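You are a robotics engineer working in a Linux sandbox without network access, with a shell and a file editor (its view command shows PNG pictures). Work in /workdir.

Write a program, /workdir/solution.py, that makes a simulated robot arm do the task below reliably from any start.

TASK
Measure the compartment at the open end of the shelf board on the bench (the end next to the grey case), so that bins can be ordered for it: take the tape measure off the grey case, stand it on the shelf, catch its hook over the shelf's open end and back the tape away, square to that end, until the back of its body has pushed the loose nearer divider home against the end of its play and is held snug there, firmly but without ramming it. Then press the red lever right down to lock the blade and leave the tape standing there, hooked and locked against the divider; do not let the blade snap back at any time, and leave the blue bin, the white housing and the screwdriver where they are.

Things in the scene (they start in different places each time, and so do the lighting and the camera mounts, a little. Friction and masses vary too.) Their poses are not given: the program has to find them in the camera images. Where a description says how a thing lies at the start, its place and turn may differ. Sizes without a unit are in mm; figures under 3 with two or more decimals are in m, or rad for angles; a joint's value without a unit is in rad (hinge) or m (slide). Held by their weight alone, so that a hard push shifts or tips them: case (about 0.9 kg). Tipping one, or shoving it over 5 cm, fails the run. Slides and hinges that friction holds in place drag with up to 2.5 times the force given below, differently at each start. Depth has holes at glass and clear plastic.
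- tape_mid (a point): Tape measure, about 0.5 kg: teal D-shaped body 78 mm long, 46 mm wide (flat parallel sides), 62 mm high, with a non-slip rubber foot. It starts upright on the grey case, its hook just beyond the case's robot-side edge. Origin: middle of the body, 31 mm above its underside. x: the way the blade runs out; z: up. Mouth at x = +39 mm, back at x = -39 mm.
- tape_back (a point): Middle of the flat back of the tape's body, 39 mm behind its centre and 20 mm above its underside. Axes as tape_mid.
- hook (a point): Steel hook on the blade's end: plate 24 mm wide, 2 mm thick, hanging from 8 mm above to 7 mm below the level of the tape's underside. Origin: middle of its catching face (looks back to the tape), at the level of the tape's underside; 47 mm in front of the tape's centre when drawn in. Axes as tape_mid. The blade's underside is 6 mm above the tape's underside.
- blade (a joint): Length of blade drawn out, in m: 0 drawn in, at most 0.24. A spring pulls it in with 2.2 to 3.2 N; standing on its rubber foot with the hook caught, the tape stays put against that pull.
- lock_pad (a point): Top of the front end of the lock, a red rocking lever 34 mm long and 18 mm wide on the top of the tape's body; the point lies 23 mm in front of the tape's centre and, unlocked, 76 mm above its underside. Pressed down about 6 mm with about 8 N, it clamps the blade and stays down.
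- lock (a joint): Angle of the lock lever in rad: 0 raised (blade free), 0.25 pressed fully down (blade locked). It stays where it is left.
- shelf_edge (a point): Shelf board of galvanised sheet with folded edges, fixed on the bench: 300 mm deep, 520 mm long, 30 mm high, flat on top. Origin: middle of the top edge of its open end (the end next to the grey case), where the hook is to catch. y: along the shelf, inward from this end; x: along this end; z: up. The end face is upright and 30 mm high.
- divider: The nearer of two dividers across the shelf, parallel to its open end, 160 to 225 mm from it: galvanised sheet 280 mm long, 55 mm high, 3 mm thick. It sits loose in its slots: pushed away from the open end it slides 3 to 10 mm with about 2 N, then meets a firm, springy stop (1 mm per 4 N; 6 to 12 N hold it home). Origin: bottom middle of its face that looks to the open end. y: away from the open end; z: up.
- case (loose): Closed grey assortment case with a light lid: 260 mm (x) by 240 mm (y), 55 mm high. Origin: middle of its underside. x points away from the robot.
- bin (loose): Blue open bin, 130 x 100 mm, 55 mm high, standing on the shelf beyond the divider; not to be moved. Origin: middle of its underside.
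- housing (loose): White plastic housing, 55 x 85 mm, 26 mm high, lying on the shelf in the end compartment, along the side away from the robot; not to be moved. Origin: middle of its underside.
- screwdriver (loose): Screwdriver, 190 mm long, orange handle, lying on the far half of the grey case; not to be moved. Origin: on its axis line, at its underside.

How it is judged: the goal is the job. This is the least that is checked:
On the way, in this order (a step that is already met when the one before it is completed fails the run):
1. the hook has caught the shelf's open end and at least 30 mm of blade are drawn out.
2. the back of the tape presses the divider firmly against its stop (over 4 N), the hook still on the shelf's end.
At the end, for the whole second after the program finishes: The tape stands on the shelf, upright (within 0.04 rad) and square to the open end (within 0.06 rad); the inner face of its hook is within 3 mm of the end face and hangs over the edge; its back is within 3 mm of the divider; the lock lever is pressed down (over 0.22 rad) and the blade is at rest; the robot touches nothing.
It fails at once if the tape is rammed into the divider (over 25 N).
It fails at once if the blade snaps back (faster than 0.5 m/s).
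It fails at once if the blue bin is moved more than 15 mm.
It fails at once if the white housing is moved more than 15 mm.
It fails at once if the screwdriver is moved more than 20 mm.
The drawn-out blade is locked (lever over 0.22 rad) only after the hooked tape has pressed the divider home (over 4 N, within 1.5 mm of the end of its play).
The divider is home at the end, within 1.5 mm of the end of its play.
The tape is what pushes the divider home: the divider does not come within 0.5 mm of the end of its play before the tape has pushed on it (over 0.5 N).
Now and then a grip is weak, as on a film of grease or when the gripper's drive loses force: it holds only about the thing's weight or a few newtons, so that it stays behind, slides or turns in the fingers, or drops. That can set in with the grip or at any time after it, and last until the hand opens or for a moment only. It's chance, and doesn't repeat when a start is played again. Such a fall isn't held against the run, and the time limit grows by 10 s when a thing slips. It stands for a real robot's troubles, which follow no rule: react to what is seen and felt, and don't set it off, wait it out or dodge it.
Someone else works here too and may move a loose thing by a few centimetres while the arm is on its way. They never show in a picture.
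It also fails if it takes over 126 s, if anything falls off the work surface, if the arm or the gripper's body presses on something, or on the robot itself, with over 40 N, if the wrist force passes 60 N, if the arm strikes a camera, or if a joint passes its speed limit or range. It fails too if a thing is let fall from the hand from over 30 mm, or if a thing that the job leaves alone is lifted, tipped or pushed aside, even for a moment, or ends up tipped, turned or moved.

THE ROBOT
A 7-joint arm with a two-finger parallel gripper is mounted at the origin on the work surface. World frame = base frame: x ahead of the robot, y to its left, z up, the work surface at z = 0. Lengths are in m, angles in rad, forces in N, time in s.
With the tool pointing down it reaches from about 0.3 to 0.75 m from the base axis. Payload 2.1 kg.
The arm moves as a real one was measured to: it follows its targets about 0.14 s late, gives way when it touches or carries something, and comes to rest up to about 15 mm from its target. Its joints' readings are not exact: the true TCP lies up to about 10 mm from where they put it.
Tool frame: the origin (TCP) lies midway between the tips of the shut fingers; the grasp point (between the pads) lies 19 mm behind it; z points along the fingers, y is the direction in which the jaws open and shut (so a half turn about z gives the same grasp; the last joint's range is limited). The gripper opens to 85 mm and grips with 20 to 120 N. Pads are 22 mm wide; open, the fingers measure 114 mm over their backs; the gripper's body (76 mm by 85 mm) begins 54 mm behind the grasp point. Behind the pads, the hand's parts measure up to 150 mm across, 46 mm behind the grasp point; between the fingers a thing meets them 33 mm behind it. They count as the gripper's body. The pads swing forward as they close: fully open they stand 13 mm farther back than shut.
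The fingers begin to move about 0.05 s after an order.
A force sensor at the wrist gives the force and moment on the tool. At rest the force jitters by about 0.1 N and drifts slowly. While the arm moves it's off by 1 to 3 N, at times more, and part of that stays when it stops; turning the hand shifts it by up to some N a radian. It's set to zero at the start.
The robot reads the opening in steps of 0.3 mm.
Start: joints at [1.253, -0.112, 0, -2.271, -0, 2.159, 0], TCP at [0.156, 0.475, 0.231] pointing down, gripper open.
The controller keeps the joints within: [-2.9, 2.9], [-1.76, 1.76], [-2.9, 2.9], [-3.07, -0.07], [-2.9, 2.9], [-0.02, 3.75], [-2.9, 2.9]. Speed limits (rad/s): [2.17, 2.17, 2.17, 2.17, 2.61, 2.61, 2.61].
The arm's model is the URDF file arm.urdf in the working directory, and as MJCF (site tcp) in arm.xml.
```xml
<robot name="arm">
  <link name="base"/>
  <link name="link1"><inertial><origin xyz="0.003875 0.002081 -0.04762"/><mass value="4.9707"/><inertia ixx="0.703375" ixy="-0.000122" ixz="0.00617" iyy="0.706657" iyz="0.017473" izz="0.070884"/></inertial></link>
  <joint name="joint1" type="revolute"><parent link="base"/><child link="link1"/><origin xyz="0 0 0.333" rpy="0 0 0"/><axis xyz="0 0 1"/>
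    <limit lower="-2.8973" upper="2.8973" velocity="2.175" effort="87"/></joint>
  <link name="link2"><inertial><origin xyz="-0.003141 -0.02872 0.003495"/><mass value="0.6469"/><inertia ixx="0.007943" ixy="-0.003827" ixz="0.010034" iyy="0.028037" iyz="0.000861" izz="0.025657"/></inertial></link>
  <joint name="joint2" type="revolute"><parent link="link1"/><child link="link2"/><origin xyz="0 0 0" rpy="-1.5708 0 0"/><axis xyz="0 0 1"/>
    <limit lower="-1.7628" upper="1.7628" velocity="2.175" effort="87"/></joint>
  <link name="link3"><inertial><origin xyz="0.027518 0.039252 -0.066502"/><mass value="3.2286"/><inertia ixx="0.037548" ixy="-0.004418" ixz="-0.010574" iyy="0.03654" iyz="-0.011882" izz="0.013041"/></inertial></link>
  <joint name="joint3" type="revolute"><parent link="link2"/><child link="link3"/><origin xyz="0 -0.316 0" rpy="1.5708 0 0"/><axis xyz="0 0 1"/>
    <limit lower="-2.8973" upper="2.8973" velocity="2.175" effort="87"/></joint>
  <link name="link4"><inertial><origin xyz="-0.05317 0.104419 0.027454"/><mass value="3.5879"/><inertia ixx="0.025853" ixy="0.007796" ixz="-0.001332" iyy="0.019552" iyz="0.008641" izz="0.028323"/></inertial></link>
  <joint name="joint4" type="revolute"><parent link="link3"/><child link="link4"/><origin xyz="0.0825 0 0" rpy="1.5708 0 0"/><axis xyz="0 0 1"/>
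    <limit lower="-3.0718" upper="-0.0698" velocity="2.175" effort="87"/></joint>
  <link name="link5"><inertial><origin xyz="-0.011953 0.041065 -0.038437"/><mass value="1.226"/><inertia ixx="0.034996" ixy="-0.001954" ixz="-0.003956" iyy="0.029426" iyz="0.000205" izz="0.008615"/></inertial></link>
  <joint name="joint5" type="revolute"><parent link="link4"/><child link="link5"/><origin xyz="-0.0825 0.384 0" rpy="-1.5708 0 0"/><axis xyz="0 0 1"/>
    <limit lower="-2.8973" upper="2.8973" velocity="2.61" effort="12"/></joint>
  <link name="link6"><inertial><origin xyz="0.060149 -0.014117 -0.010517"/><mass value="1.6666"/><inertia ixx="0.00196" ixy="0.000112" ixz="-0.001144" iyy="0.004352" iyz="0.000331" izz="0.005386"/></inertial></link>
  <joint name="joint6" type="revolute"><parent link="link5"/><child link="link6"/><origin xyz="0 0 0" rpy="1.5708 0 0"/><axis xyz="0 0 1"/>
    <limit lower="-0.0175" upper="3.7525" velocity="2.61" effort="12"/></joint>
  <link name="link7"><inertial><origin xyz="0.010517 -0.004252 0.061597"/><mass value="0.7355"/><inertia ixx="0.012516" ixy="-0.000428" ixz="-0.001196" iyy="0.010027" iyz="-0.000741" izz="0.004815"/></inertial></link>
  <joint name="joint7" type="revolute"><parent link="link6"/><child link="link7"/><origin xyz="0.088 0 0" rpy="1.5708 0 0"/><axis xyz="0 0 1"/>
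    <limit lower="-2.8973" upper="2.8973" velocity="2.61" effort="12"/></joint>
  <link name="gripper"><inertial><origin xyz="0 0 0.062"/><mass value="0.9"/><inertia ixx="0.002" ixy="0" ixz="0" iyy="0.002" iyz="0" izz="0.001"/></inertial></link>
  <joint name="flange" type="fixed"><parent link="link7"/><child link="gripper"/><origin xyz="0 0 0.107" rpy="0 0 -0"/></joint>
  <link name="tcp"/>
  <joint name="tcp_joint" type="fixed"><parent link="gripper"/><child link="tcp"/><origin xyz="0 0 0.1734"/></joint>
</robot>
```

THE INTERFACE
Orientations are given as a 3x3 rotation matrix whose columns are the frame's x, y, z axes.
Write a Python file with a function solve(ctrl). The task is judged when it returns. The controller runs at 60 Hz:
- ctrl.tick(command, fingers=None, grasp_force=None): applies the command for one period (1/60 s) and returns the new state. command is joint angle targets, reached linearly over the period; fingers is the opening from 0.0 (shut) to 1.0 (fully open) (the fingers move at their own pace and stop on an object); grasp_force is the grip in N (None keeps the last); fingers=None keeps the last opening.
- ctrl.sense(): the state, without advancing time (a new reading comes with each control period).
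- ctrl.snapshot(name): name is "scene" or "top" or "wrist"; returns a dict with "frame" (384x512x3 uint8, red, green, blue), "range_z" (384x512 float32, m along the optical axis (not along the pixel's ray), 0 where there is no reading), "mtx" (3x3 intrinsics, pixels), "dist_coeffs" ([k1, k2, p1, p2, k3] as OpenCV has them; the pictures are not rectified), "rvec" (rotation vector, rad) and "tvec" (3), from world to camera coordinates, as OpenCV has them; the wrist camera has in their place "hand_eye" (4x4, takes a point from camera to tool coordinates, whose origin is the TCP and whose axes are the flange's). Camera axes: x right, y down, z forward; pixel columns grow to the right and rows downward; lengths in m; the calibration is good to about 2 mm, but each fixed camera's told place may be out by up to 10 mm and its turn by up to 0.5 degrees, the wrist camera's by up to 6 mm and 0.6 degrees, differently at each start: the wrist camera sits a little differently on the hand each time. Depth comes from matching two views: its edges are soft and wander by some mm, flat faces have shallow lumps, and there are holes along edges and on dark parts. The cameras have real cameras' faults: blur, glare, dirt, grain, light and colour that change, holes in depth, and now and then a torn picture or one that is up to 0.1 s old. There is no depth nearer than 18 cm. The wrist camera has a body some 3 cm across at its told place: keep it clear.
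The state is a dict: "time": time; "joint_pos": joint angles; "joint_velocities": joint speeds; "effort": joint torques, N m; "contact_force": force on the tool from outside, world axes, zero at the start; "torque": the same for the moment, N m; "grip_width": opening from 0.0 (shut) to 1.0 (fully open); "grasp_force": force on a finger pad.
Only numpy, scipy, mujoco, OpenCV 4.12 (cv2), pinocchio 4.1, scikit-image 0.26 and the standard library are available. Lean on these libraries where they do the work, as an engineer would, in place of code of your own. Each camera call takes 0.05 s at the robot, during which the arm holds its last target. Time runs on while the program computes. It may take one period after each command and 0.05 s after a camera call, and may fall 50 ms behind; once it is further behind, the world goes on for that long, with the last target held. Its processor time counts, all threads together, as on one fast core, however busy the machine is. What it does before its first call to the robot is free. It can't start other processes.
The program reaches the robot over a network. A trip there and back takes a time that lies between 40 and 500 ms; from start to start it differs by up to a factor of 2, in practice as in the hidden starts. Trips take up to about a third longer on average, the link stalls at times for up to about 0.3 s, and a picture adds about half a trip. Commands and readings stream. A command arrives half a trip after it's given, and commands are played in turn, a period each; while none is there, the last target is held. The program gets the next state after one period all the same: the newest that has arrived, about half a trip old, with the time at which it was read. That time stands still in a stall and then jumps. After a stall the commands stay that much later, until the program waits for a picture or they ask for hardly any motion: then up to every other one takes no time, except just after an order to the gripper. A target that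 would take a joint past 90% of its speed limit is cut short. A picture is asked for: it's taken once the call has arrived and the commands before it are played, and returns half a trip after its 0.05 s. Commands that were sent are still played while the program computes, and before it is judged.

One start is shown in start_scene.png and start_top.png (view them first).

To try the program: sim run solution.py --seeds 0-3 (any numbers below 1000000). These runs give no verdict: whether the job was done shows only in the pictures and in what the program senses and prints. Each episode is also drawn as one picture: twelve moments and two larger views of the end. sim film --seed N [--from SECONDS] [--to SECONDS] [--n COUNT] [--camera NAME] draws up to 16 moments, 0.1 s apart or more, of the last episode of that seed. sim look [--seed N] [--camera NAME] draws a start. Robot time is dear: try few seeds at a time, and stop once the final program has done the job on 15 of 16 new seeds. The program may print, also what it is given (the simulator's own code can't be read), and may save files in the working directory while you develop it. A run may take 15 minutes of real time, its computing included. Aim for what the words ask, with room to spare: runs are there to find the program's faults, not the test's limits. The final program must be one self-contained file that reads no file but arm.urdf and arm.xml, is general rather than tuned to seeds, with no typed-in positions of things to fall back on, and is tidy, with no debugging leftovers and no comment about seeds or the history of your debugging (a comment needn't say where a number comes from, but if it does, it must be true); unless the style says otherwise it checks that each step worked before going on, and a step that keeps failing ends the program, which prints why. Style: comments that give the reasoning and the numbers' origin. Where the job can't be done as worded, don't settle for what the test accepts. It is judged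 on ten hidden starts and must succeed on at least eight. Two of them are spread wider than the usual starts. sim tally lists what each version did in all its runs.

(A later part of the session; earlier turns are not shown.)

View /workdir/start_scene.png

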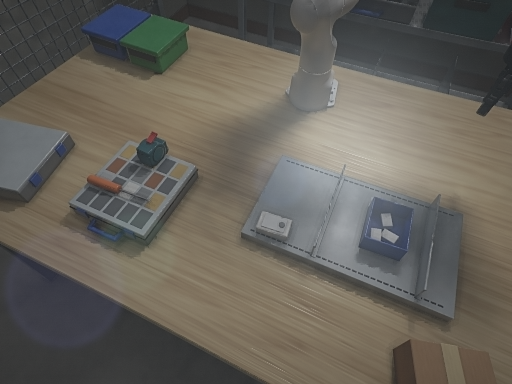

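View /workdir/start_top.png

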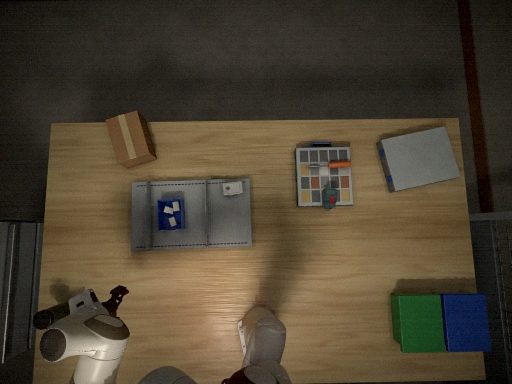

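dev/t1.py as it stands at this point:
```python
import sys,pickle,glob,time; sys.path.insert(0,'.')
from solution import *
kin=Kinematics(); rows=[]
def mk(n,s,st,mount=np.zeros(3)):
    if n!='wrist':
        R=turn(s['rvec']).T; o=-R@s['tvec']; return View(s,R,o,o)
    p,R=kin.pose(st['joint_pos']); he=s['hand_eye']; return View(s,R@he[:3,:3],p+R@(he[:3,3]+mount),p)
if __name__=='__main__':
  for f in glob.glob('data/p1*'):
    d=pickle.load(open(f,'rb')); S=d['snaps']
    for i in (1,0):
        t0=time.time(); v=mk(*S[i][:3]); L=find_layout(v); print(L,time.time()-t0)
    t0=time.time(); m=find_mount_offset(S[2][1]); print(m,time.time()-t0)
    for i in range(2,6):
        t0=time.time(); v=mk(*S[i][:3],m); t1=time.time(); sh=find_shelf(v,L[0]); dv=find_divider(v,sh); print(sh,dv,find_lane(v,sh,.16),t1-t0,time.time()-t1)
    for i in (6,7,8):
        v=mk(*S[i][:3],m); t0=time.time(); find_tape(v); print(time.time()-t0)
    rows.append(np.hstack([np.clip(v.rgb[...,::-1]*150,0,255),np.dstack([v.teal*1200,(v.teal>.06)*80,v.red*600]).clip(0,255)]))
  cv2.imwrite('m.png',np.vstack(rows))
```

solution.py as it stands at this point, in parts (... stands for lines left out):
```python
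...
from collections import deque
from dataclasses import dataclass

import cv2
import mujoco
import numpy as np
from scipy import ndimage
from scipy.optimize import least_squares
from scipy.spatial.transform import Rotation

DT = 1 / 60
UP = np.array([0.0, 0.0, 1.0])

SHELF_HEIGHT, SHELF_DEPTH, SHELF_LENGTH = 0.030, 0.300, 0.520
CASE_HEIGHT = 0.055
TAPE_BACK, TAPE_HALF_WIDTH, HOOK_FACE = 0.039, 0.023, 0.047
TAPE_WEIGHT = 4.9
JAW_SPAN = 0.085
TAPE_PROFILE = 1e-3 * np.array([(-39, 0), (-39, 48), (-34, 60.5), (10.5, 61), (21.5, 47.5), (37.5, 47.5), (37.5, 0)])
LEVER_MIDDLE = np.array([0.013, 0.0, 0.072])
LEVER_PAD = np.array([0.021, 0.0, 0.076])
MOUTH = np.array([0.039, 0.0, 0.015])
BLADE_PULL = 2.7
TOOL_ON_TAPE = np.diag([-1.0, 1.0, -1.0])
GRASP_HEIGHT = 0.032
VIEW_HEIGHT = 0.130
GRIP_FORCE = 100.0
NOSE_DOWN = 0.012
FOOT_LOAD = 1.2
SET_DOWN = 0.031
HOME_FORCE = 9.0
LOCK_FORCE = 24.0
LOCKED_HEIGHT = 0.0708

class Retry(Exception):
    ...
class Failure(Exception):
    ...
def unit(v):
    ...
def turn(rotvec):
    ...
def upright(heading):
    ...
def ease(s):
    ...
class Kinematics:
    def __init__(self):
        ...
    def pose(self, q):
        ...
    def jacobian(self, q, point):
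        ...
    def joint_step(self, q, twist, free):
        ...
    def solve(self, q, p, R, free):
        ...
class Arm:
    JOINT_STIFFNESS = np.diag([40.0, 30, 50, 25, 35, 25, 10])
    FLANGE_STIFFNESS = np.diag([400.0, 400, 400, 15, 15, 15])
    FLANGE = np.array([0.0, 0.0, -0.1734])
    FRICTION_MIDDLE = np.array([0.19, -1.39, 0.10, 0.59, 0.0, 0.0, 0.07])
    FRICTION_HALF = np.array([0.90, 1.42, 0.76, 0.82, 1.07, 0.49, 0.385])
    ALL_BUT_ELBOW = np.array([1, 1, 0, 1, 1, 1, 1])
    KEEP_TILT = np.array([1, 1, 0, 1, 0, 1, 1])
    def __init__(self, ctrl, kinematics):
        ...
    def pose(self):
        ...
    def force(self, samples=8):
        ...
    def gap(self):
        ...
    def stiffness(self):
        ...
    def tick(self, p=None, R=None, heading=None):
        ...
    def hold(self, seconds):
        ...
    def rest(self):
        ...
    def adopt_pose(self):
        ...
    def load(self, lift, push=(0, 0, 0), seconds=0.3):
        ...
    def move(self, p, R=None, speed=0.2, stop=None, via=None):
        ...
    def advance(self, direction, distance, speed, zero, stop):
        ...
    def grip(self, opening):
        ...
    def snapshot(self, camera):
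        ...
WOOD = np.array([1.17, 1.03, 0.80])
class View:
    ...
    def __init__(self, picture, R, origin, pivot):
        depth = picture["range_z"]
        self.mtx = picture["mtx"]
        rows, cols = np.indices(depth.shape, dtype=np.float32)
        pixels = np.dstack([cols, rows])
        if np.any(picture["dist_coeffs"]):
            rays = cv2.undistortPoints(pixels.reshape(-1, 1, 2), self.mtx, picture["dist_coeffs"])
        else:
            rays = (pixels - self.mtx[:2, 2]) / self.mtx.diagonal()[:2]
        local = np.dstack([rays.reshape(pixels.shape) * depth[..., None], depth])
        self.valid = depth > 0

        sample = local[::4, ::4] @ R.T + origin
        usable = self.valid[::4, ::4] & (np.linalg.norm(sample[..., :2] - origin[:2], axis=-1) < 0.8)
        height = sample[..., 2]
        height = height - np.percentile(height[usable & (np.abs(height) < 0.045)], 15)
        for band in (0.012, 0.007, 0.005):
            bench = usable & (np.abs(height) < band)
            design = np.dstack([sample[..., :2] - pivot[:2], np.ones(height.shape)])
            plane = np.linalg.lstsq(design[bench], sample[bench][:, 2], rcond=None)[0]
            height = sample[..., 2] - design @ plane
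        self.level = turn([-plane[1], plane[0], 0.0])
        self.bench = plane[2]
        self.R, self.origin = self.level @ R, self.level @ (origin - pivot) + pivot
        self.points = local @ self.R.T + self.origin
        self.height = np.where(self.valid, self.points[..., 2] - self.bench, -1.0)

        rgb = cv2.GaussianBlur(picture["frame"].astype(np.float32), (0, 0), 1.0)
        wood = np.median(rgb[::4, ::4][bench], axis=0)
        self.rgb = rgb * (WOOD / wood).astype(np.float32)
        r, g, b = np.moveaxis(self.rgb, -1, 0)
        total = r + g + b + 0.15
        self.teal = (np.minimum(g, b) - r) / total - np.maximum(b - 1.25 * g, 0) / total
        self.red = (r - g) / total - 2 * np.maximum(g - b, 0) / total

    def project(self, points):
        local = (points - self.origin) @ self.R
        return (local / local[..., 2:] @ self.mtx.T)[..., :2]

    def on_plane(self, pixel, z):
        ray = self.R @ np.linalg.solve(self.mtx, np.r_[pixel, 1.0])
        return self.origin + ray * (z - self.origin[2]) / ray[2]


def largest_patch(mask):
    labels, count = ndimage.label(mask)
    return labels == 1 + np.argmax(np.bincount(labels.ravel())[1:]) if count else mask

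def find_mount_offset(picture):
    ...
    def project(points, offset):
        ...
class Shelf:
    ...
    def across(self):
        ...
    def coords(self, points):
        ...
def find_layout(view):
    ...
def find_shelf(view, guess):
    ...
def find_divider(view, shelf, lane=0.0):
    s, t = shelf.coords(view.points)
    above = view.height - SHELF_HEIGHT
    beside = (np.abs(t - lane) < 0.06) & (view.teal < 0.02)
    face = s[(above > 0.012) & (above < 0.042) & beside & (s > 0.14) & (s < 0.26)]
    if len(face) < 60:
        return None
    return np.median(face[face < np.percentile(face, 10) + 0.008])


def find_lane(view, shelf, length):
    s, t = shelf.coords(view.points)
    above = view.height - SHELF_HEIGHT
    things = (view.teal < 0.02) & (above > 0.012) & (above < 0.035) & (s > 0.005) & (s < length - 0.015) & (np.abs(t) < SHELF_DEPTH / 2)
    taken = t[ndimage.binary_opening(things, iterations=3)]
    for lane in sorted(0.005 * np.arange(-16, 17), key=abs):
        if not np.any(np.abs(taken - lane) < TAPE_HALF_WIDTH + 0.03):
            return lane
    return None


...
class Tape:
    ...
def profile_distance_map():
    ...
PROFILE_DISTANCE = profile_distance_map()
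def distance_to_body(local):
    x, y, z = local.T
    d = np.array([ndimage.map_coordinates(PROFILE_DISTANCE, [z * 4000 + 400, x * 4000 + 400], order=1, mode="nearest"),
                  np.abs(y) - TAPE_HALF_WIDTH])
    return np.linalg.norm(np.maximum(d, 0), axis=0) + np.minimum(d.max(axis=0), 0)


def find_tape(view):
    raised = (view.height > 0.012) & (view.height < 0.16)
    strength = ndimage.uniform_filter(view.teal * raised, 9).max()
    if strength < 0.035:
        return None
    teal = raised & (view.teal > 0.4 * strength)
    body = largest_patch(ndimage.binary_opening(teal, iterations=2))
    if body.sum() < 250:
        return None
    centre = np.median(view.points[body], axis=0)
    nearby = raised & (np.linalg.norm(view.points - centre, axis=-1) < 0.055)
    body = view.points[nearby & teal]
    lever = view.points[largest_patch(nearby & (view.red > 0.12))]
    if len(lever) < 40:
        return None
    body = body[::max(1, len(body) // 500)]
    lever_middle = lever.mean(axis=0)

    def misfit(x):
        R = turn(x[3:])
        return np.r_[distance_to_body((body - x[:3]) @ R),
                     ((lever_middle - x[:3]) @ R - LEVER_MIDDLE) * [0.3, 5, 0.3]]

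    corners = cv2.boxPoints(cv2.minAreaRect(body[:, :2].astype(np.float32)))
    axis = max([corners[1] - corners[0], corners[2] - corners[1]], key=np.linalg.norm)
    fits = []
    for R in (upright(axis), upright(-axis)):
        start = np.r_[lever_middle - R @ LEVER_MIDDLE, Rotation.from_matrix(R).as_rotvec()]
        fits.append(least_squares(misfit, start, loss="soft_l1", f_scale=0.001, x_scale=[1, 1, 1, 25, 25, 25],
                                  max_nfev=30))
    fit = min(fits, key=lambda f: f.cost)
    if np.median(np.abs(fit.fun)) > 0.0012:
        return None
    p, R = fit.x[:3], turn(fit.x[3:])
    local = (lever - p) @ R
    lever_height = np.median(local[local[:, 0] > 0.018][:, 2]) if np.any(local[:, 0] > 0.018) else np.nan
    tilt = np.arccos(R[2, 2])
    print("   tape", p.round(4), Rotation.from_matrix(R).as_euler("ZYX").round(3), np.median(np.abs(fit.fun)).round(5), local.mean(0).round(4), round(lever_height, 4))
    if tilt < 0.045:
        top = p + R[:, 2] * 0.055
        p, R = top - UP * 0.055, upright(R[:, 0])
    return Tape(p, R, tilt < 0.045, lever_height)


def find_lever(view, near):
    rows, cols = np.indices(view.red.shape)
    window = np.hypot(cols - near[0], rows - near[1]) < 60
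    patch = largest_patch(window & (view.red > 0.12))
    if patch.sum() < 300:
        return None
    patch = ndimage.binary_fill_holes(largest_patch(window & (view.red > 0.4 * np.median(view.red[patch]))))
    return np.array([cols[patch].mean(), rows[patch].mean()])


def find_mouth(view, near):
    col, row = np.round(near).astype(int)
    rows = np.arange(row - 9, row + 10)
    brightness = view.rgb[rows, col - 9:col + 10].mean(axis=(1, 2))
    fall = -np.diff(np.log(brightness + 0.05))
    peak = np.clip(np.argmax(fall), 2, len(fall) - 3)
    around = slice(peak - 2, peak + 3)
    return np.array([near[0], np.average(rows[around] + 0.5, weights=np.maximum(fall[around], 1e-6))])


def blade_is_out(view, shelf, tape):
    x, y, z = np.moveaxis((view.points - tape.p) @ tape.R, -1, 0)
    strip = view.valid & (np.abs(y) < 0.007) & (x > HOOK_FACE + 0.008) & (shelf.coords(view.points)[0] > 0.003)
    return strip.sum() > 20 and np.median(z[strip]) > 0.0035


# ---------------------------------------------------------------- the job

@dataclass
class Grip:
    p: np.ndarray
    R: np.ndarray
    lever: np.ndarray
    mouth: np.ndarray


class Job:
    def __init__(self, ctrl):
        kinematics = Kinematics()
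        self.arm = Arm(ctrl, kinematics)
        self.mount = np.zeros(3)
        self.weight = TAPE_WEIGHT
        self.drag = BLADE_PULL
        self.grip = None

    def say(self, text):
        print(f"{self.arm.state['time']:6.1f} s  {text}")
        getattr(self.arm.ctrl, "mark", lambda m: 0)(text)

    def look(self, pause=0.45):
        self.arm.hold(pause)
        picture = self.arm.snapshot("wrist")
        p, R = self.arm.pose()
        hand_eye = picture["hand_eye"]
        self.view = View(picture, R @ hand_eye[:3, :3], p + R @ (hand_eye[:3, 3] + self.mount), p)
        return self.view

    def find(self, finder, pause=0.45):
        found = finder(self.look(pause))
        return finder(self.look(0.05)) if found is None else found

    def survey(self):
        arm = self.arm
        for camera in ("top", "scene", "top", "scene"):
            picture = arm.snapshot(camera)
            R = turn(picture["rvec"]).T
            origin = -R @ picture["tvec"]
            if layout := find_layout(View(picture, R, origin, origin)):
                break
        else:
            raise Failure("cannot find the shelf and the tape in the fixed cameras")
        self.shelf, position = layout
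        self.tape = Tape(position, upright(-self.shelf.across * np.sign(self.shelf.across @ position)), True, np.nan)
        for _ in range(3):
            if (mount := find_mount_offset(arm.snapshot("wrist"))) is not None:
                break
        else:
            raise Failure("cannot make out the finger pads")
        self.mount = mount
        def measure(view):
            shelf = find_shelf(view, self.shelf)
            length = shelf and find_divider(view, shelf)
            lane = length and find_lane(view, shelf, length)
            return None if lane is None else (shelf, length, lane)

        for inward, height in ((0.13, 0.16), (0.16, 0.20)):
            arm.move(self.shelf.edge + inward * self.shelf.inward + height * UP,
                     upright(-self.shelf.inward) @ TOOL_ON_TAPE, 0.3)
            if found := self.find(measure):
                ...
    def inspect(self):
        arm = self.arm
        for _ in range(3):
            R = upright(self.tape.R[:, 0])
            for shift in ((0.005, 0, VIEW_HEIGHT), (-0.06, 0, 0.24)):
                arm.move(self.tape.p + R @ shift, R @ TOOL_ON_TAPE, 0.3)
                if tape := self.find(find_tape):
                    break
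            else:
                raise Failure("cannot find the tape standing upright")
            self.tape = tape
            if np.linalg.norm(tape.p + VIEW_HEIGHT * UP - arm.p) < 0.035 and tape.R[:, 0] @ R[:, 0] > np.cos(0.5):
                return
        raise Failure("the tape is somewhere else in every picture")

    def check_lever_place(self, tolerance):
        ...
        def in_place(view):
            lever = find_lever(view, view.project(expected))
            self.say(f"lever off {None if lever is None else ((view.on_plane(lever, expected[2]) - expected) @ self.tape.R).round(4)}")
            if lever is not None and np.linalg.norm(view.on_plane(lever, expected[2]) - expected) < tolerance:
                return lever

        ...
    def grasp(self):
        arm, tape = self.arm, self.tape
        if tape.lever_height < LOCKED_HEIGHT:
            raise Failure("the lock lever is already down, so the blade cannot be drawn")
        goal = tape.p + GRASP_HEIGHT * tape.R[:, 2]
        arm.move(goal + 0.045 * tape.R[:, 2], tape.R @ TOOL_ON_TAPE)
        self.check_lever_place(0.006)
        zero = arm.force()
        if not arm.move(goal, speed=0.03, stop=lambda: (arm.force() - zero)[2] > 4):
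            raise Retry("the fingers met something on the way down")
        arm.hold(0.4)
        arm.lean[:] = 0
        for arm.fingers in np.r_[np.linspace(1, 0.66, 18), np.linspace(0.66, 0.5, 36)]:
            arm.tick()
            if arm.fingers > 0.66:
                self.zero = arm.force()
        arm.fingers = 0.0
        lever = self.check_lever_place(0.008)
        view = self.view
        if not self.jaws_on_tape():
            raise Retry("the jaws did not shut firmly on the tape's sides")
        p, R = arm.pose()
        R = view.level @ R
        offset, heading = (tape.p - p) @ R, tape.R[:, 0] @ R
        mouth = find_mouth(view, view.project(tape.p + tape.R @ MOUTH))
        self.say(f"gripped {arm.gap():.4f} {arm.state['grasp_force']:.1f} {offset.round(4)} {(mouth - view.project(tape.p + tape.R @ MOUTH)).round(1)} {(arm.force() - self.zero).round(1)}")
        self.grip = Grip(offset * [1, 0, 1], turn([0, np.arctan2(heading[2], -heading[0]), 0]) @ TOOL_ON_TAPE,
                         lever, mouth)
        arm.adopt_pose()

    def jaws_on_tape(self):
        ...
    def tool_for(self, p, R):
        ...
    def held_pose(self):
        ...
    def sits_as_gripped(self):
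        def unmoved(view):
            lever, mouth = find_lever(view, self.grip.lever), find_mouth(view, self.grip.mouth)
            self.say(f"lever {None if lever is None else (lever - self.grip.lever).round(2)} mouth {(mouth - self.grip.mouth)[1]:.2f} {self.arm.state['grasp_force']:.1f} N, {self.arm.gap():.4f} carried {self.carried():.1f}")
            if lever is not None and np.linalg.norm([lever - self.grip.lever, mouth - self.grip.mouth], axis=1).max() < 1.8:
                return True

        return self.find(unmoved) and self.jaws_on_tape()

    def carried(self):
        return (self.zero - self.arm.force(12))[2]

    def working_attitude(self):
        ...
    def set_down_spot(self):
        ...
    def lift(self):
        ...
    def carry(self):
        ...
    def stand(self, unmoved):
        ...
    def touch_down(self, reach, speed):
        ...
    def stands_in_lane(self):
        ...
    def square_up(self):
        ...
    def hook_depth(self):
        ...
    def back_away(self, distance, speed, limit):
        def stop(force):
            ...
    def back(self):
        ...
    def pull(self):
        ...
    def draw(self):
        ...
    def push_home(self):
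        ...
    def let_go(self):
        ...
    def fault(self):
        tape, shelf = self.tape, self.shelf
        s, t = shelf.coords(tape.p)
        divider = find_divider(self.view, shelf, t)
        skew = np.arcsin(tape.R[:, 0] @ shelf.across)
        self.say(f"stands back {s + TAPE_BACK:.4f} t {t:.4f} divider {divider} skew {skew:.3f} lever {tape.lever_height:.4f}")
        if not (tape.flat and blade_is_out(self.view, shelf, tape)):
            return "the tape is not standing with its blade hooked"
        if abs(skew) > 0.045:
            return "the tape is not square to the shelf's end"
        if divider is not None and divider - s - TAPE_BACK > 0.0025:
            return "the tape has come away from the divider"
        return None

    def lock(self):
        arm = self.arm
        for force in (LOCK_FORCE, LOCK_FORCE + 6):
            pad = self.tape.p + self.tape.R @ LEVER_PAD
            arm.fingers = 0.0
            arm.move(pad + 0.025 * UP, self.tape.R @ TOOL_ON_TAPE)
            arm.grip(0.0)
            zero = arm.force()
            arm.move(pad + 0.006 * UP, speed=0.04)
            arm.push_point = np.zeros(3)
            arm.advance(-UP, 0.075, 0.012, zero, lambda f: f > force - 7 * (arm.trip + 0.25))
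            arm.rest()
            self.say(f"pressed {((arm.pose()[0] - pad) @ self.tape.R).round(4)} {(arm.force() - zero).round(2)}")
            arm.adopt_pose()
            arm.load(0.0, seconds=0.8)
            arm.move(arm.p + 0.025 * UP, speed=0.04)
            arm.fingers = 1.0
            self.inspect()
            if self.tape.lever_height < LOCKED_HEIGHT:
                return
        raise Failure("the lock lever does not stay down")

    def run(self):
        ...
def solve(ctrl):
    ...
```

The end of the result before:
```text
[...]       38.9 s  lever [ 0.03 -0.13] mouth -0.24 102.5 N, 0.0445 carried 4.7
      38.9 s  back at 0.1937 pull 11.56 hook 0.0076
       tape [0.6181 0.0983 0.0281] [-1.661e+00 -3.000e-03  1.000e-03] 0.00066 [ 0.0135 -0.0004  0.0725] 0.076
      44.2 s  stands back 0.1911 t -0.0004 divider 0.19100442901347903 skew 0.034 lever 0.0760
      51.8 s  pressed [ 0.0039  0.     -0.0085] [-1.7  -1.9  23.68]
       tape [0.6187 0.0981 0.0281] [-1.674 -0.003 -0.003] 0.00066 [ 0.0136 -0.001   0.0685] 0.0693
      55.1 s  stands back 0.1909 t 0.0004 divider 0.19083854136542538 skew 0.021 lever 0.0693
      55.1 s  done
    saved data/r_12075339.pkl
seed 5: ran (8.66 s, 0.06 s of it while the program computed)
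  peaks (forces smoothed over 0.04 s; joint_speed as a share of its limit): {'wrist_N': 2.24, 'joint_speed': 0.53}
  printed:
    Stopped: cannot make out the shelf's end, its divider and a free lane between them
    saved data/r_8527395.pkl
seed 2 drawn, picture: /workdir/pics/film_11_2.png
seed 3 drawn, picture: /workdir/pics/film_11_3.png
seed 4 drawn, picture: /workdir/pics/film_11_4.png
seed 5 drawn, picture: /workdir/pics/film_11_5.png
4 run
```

```bash
cd /workdir; cat > dev/t5.py <<'E'
import sys; sys.path.insert(0,'dev')
from t1 import *
rows=[]
for f,idx in (('data/r_2984948.pkl',[2,4]),('data/r_8527395.pkl',[2,4]),('data/r_4648289.pkl',[5,13,15,16])):
    S=pickle.load(open(f,'rb'))['snaps']
    for i in idx:
        v=mk(*S[i][:3])
        hm=cv2.applyColorMap((np.clip((v.height+.02)/.16,0,1)*255).astype(np.uint8),cv2.COLORMAP_TURBO)
        rows.append(np.vstack([S[i][1]['frame'][...,::-1],np.dstack([v.teal*1200,(v.teal>.02)*80,v.red*600]).clip(0,255).astype(np.uint8)]))
        if i<5:
            sh=find_shelf(v,find_layout(mk(*S[0][:3]))[0]); print(sh, sh and find_divider(v,sh))
cv2.imwrite('m.png',np.vstack([np.hstack(rows[:4]),np.hstack(rows[4:])]))
E
python dev/t5.py
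```

View /workdir/m.png

```text
Shelf(edge=array([ 0.49449568, -0.05970946,  0.03154885]), inward=array([-0.02447353,  0.99970048, -0.        ])) None
Shelf(edge=array([ 0.4951101 , -0.05921008,  0.03160323]), inward=array([-0.01839976,  0.99983071, -0.        ])) None
Shelf(edge=array([ 0.4704424 , -0.04573061,  0.02519928]), inward=array([0.06919642, 0.99760306, 0.        ])) None
Shelf(edge=array([ 0.46999582, -0.04593642,  0.02510743]), inward=array([0.07366504, 0.99728304, 0.        ])) None
```

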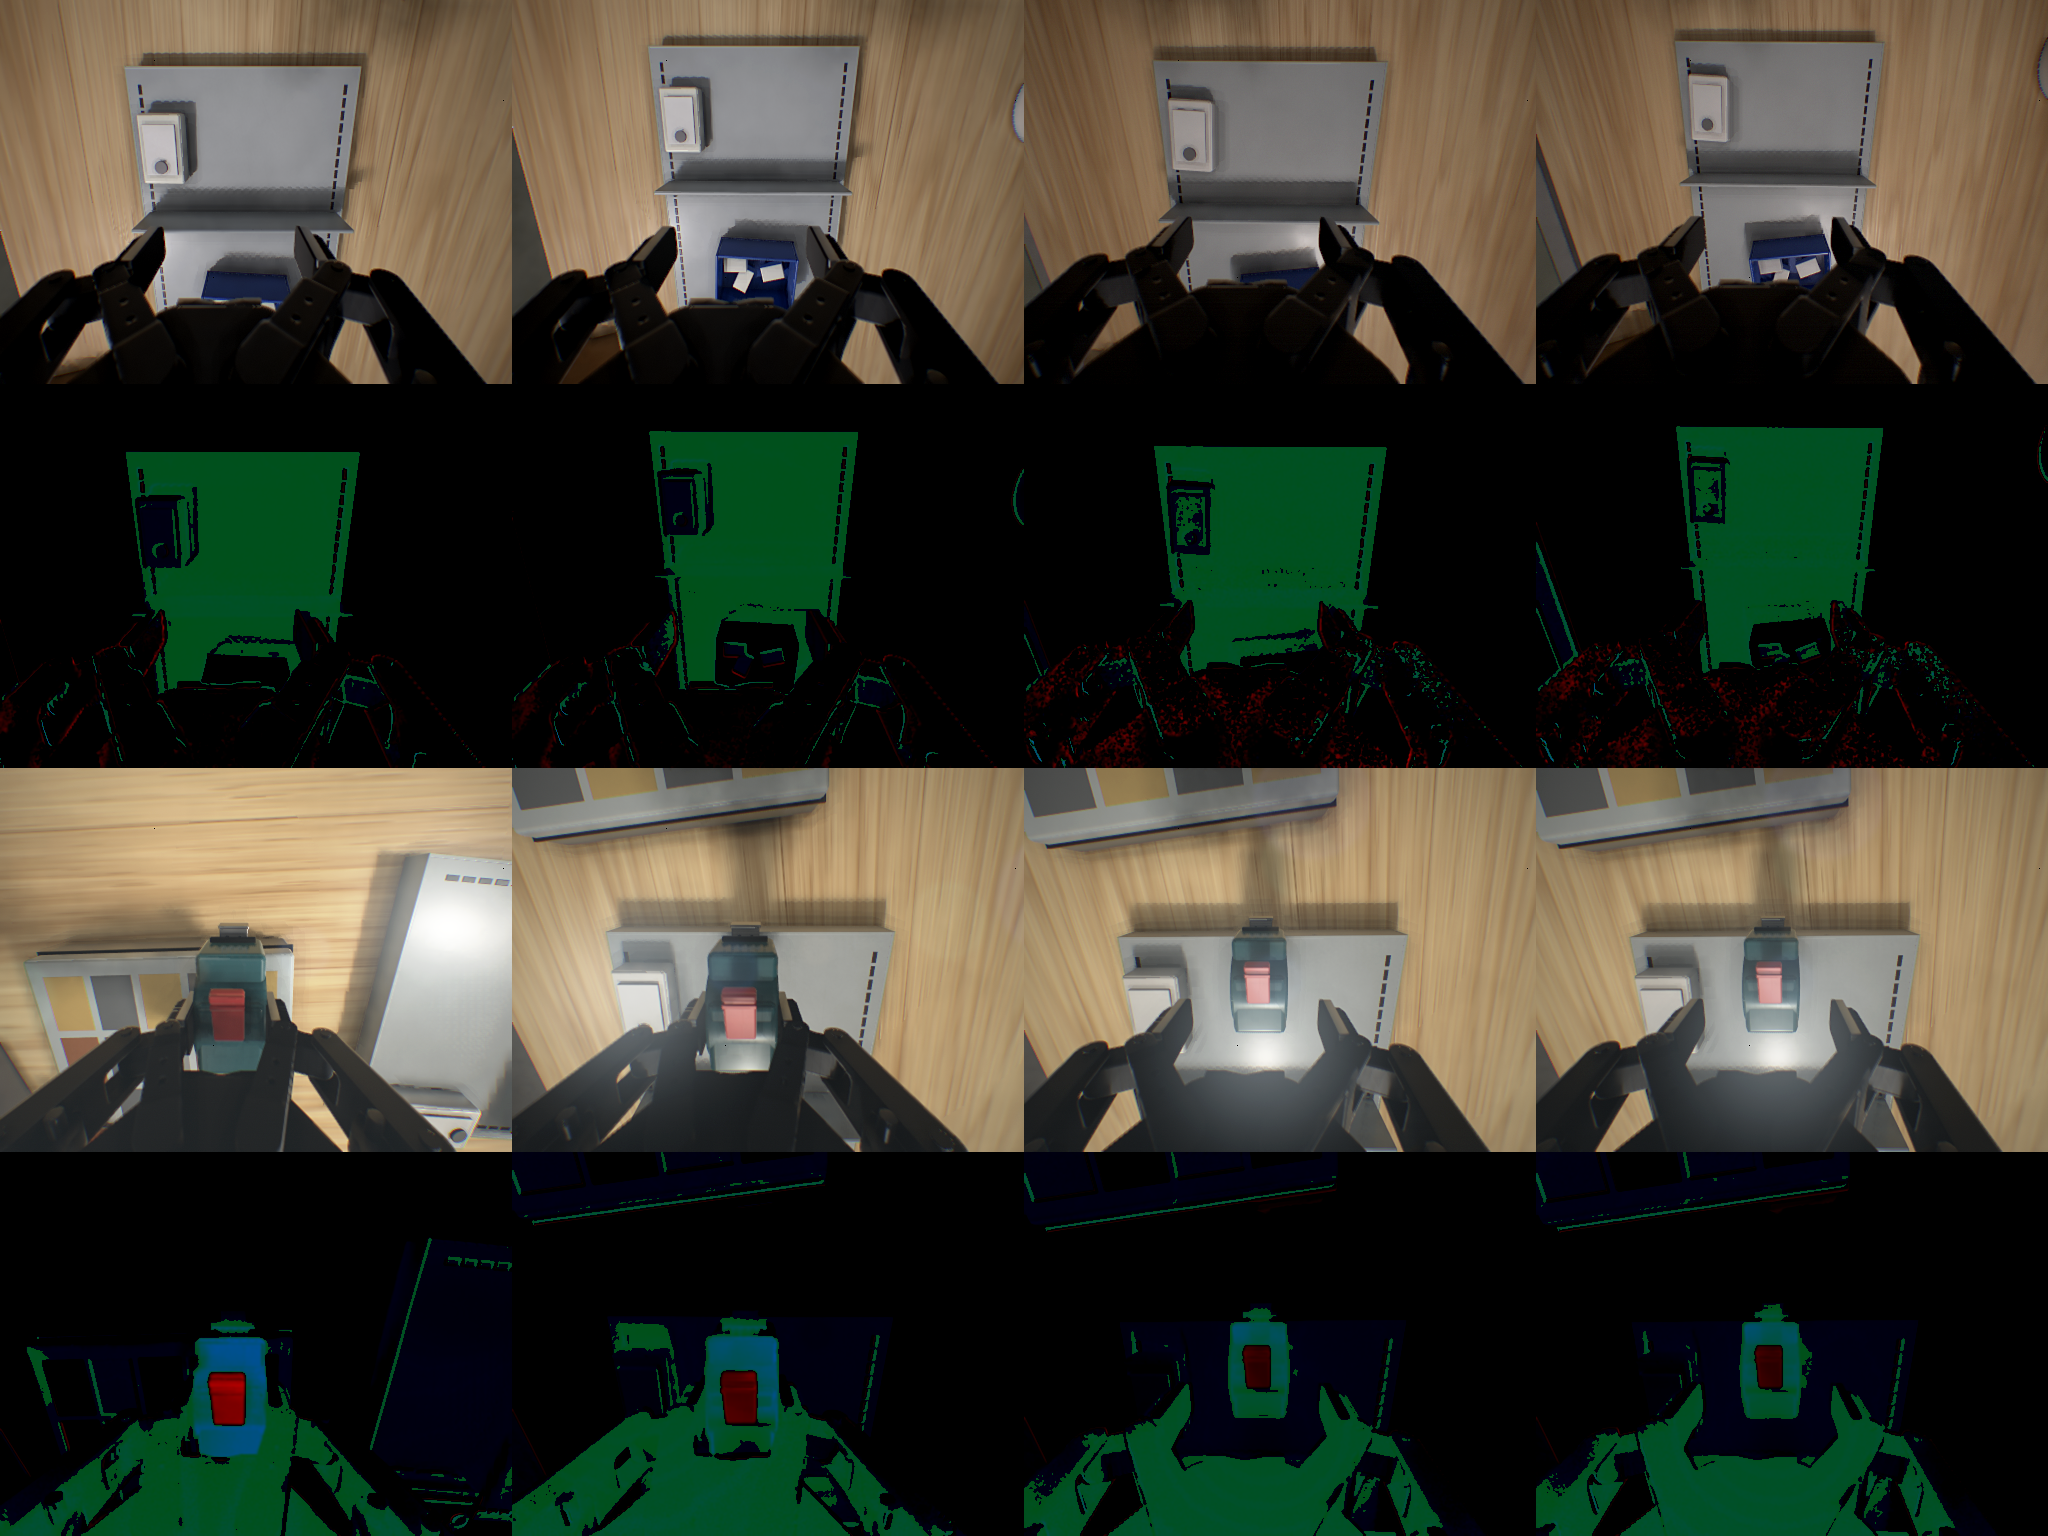

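```bash
cd /workdir; python - <<'E'
import re
s=open('solution.py').read()
def between(a,b,new):
    global s
    i=s.index(a); j=s.index(b,i); s=s[:i]+new+s[j:]
s=s.replace("beside = (np.abs(t - lane) < 0.06) & (view.teal < 0.02)","beside = np.abs(np.abs(t - lane) - 0.055) < 0.022")
s=s.replace("things = (view.teal < 0.02) & (above > 0.012)","things = (above > 0.012)")
s=s.replace("np.maximum(b - 1.25 * g, 0) / total","np.maximum(np.abs(b - g) - 0.25 * np.minimum(b, g), 0) / total")
s=s.replace("""    def on_plane(self, pixel, z):
        ray = self.R @ np.linalg.solve(self.mtx, np.r_[pixel, 1.0])
        return self.origin + ray * (z - self.origin[2]) / ray[2]
""","""    def on_plane(self, pixels, z):
        rays = np.insert(pixels, 2, 1, axis=-1) @ np.linalg.inv(self.mtx).T @ self.R.T
        return self.origin + rays * (z - self.origin[2]) / rays[..., 2:]
""")
between("def find_tape(view):","# ---------------------------------------------------------------- the job",'''def find_lever(view, near):
    rows, cols = np.indices(view.red.shape)
    window = np.hypot(cols - near[0], rows - near[1]) < 55
    smooth = ndimage.uniform_filter(view.red * window, 9)
    peak = np.unravel_index(np.argmax(smooth), smooth.shape)
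    labels, _ = ndimage.label(ndimage.binary_opening(window & (view.red > 0.2 * smooth[peak])))
    patch = ndimage.binary_fill_holes(labels == labels[peak])
    if smooth[peak] < 0.04 or not labels[peak] or not 100 < patch.sum() < 4000:
        return None
    return np.column_stack([cols[patch], rows[patch]]).astype(float)


def find_tape(view):
    raised = (view.height > 0.038) & (view.height < 0.16) & (view.points[..., 0] > 0.2)
    both = (cv2.GaussianBlur(np.maximum(view.teal, 0) * raised, (0, 0), 12)
            * cv2.GaussianBlur(np.maximum(view.red - 0.02, 0), (0, 0), 8))
    seed = np.unravel_index(np.argmax(both), both.shape)[::-1]
    pixels = find_lever(view, seed)
    if pixels is None:
        return None
    rows, cols = np.indices(both.shape)
    around = raised & (np.hypot(cols - seed[0], rows - seed[1]) < 25) & (view.teal > 0)
    if around.sum() < 50:
        return None
    deck = np.percentile(view.points[around][:, 2], 70)
    lever = view.on_plane(pixels, deck + 0.011)
    lever_middle = lever.mean(axis=0)
    nearby = raised & (np.linalg.norm(view.points - lever_middle, axis=-1) < 0.06) & (view.points[..., 2] > deck - 0.035)
    body = view.points[nearby & (view.teal > 0.3 * np.percentile(view.teal[around], 80))]
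    if len(body) < 300:
        return None
    body = body[::len(body) // 300]

    def misfit(x):
        R = turn(x[3:])
        return np.r_[distance_to_body((body - x[:3]) @ R),
                     np.repeat(((lever_middle - x[:3]) @ R - LEVER_MIDDLE)[:2] * [0.3, 1], 20)]

    corners = cv2.boxPoints(cv2.minAreaRect(lever[:, :2].astype(np.float32)))
    axis = max([corners[1] - corners[0], corners[2] - corners[1]], key=np.linalg.norm)
    fits = []
    for R in (upright(axis), upright(-axis)):
        start = np.r_[lever_middle - R @ LEVER_MIDDLE, Rotation.from_matrix(R).as_rotvec()]
        fits.append(least_squares(misfit, start, loss="cauchy", f_scale=0.0015, x_scale=[1, 1, 1, 25, 25, 25],
                                  max_nfev=30))
    fit = min(fits, key=lambda f: f.cost)
    p, R = fit.x[:3], turn(fit.x[3:])
    if np.median(np.abs(fit.fun)) > 0.0012 or R[2, 2] < np.cos(0.5):
        return None
    x, y, z = ((view.points[nearby] - p) @ R).T
    pad = z[(np.abs(x - 0.021) < 0.004) & (np.abs(y) < 0.005)]
    lever_height = np.median(pad) if len(pad) > 10 else np.nan
    print("   tape", p.round(4), Rotation.from_matrix(R).as_euler("ZYX").round(3), np.median(np.abs(fit.fun)).round(5), ((lever_middle - p) @ R).round(4), round(lever_height, 4))
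    flat = R[2, 2] > np.cos(0.045)
    if flat:
        p, R = p + (R[:, 2] - UP) * 0.055, upright(R[:, 0])
    return Tape(p, R, flat, lever_height)


def find_blade_skew(view, shelf, tape):
    s, t = shelf.coords(view.points)
    s_tape, t_tape = shelf.coords(tape.p)
    blade = ((np.abs(view.height - SHELF_HEIGHT - 0.0075) < 0.0035) & (np.abs(t - t_tape) < 0.025)
             & (s > 0.005) & (s < s_tape - HOOK_FACE))
    blade = ndimage.binary_opening(blade)
    strips = [m for a in np.arange(0.005, s_tape, 0.005) if (m := blade & (s >= a) & (s < a + 0.005)).sum() > 10]
    if len(strips) < 4:
        return None
    sides = np.array([np.percentile(t[m], [2, 98]) for m in strips])
    middles = np.r_[sides.mean(axis=1), t_tape]
    return theilslopes(middles, np.r_[[s[m].mean() for m in strips], s_tape]).slope


''')
s=s.replace("from scipy.spatial.transform import Rotation","from scipy.spatial.transform import Rotation\nfrom scipy.stats import theilslopes")
s=s.replace("MOUTH = np.array([0.039, 0.0, 0.015])\n","").replace("    mouth: np.ndarray\n","")
s=s.replace("""            lever = find_lever(view, view.project(expected))
""","""            lever = find_lever(view, view.project(expected))
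            lever = None if lever is None else lever.mean(axis=0)
""")
s=s.replace("""        mouth = find_mouth(view, view.project(tape.p + tape.R @ MOUTH))
""","").replace("{(mouth - view.project(tape.p + tape.R @ MOUTH)).round(1)} ","").replace("""TOOL_ON_TAPE,
                         lever, mouth)""","TOOL_ON_TAPE, lever)")
between("            lever, mouth = find_lever","        return self.find(unmoved)",'''            lever = find_lever(view, self.grip.lever)
            self.say(f"lever {None if lever is None else (lever.mean(axis=0) - self.grip.lever).round(2)} {self.arm.state['grasp_force']:.1f} N, {self.arm.gap():.4f} carried {self.carried():.1f}")
            if lever is not None and np.linalg.norm(lever.mean(axis=0) - self.grip.lever) < 1.5:
                return True

''')
s=s.replace("skew = np.arcsin(tape.R[:, 0] @ shelf.across)","skew = find_blade_skew(self.view, shelf, tape)").replace("skew {skew:.3f}","skew {skew}")
s=s.replace("if not (tape.flat and blade_is_out(self.view, shelf, tape)):","if not tape.flat or skew is None:")
s=s.replace("if arm.fingers > 0.66:","if arm.fingers > 0.6:").replace("NOSE_DOWN = 0.012","NOSE_DOWN = 0.015")
s=s.replace("            if self.tape.lever_height < LOCKED_HEIGHT:\n                return","            if not self.tape.lever_height > LOCKED_HEIGHT:\n                return")
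open('solution.py','w').write(s)
E
cat > dev/t6.py <<'E'
import sys; sys.path.insert(0,'dev')
from t1 import *
np.set_printoptions(precision=4,suppress=True,linewidth=160)
for f in sys.argv[1:]:
    d=pickle.load(open(f,'rb')); S=d['snaps']; print(f)
    sh=find_layout(mk(*S[0][:3]))[0]; m=find_mount_offset(S[1][1]); ref=None
    for i,x in enumerate(S):
        if x[0]!='wrist' or i<2: continue
        v=mk(*x[:3],m); w=x[2]['grip_width']; p=kin.pose(x[2]['joint_pos'])[0]
        if i==2: sh=find_shelf(v,sh); L=find_divider(v,sh); print(' div',L,find_lane(v,sh,L)); continue
        if w<.6:
            l=find_lever(v,(225,240)); print(' in hand',None if l is None else (l.mean(0),len(l)))
        elif p[2]-v.bench>.15 or p[2]>.15:
            t0=time.time(); tp=find_tape(v); dt=time.time()-t0
            if tp is None: print(' no tape',i)
            elif sh.coords(tp.p)[0]>.1: print('     back',sh.coords(tp.p)[0]+.039,find_divider(v,sh,sh.coords(tp.p)[1]),find_blade_skew(v,sh,tp),dt)
E
python dev/t6.py data/r_*
```

```text
data/r_12075339.pkl
 div 0.1821597921980278 0.0
   tape [ 0.4711 -0.2473  0.0532] [-3.023 -0.003  0.012] 0.00055 [ 0.0136 -0.0001  0.0722] 0.0754
 in hand (array([225.3485, 232.2788]), 1779)
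 in hand (array([225.3835, 232.1884]), 1773)
 in hand (array([225.4007, 232.2349]), 1822)
 in hand (array([225.5287, 232.4554]), 1829)
 in hand (array([225.5347, 232.371 ]), 1814)
 in hand (array([225.5155, 232.3331]), 1810)
   tape [0.6178 0.0982 0.028 ] [-1.642  0.002  0.004] 0.00059 [ 0.0131 -0.      0.0718] 0.0758
     back 0.19068283183242574 0.19104635546095639 -0.025516858089464953 0.06592464447021484
   tape [0.6177 0.0979 0.0281] [-1.641 -0.003  0.002] 0.00058 [0.0143 0.     0.0702] 0.0692
     back 0.19065461307207007 0.190820181685271 -0.018324634815780994 0.06749510765075684
data/r_148494.pkl
 div 0.18499973923620758 0.0
   tape [ 0.5083 -0.2487  0.0535] [ 2.798 -0.002 -0.   ] 0.0006 [0.0133 0.0001 0.0723] 0.0754
   tape [ 0.5079 -0.2481  0.0536] [ 2.772  0.001 -0.005] 0.00056 [ 0.0129 -0.0001  0.0723] 0.0751
 in hand (array([216.7496, 243.272 ]), 1945)
 in hand (array([216.9414, 243.2569]), 1946)
 in hand (array([216.9415, 243.3456]), 1930)
 in hand (array([216.9549, 243.3221]), 1931)
 in hand (array([216.948 , 243.2116]), 1923)
   tape [0.5609 0.1304 0.0288] [-1.422  0.008 -0.001] 0.00054 [ 0.0134 -0.      0.0724] 0.0753
     back 0.19197399961528885 0.19184771934719458 -0.014911536889947999 0.05715751647949219
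   tape [0.5612 0.1301 0.0287] [-1.456  0.002 -0.003] 0.00052 [0.0141 0.     0.0684] 0.0691
     back 0.19196750657382766 0.1919391622301807 -0.014508315159414859 0.08350276947021484
data/r_2984948.pkl
 div 0.1848396045081147 0.0
   tape [0.5976 0.1642 0.0403] [-1.569  0.006  0.259] 0.00065 [-0.0012  0.0154  0.0386] nan
     back 0.2611166580106108 0.184550521697793 None 0.06258583068847656
 no tape 4
 no tape 5
data/r_4648289.pkl
 div 0.1985508583212117 0.0
   tape [ 0.5067 -0.2904  0.0544] [3.07  0.001 0.003] 0.00055 [ 0.013  -0.      0.0709] 0.0755
 in hand (array([227.5463, 245.6842]), 1748)
 in hand (array([227.4834, 245.6187]), 1752)
 in hand (array([227.5394, 245.6497]), 1750)
   tape [ 0.505  -0.2891  0.0544] [ 3.086 -0.004 -0.002] 0.00054 [0.013  0.0001 0.0721] 0.0749
 in hand (array([227.1474, 243.5777]), 1750)
 in hand (array([227.189 , 243.5401]), 1757)
 in hand (array([227.4225, 244.5051]), 1768)
 in hand (array([227.4328, 244.5774]), 1763)
   tape [ 0.5668 -0.109   0.0294] [-1.716 -0.003 -0.002] 0.00059 [0.0115 0.0001 0.0663] 0.0753
   tape [ 0.567  -0.1089  0.0293] [-1.707 -0.002  0.003] 0.00058 [ 0.0114 -0.      0.0666] 0.075
   tape [ 0.5671 -0.1089  0.0293] [-1.699 -0.002  0.003] 0.00062 [0.0114 0.     0.0665] 0.0752
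   tape [ 0.5667 -0.1088  0.0293] [-1.717  0.001 -0.005] 0.00059 [0.0111 0.0001 0.0662] 0.0752
data/r_4858216.pkl
 div 0.2139767744300291 0.0
   tape [ 0.4644 -0.2991  0.0534] [ 3.07  -0.005  0.008] 0.00054 [ 0.0134 -0.0003  0.0722] 0.075
   tape [ 0.4644 -0.2981  0.0535] [ 3.103 -0.003  0.   ] 0.00056 [0.0124 0.0001 0.0679] 0.0754
 in hand (array([228.3462, 244.1141]), 1964)
 in hand (array([228.597 , 243.9471]), 1948)
 in hand (array([228.5885, 244.4398]), 1910)
 in hand (array([228.5472, 244.3953]), 1895)
 in hand (array([228.487 , 244.1848]), 1889)
   tape [0.6254 0.0621 0.0287] [-1.71   0.005  0.001] 0.00056 [ 0.0134 -0.0001  0.071 ] 0.0748
     back 0.21921873068034503 0.21941865199732782 -0.012092507888112945 0.059908151626586914
   tape [0.625  0.062  0.0284] [-1.69  -0.003  0.003] 0.00058 [0.0143 0.0001 0.0684] 0.0689
     back 0.21945965022545932 0.21944742084234492 -0.008246529154726432 0.05413341522216797
data/r_8527395.pkl
 div 0.18165075648063217 0.0
 no tape 3
 no tape 4
 no tape 5
```

```bash
cd /workdir; cat > dev/t7.py <<'E'
import sys; sys.path.insert(0,'dev')
from t1 import *
out=[]
for f in sys.argv[1:]:
    d=pickle.load(open(f,'rb')); S=d['snaps']
    sh=find_layout(mk(*S[0][:3]))[0]; m=find_mount_offset(S[1][1]); sh=find_shelf(mk(*S[2][:3],m),sh)
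    x=S[-1]; v=mk(*x[:3],m)
    ss,tt=np.meshgrid(np.arange(-.02,.23,.00025),np.arange(-.16,.16,.0005),indexing='ij')
    P=sh.edge+ss[...,None]*sh.inward-tt[...,None]*sh.across+np.where(abs(tt)<.02,.007,0)[...,None]*UP
    uv=v.project(P).astype(np.float32); im=cv2.remap(x[1]['frame'][...,::-1],uv[...,0],uv[...,1],cv2.INTER_CUBIC)
    g=cv2.GaussianBlur(im.astype(np.float32),(0,0),2); yb=(g[...,1]+g[...,2])/2-g[...,0]
    r=np.arange(200,480,40); mid=[]
    for k in r:
        dd=np.gradient(yb[k-20:k+20].mean(0)); mid.append((280+np.argmax(dd[280:320])+320+np.argmin(dd[320:360]))/2)
    print(f,np.array(mid)-320,-np.polyfit(r*.25,np.array(mid)*.5,1)[0])
    for c in(296,344): im[::6,c]=(0,0,255)
    im[80,::6]=(0,0,255); out.append(im)
cv2.imwrite('m.png',np.hstack(out))
E
python dev/t7.py data/r_12075339.pkl data/r_148494.pkl data/r_4858216.pkl
```

View /workdir/m.png

```text
data/r_12075339.pkl [-2.  -1.  -0.5  0.   0.   0.5  0.5] -0.019642857142856584
data/r_148494.pkl [-1.  -1.   0.   0.   0.   0.5  0.5] -0.013392857142856984
data/r_4858216.pkl [-5.5 -5.  -4.  -4.  -3.  -3.  -2.5] -0.024999999999999304
```

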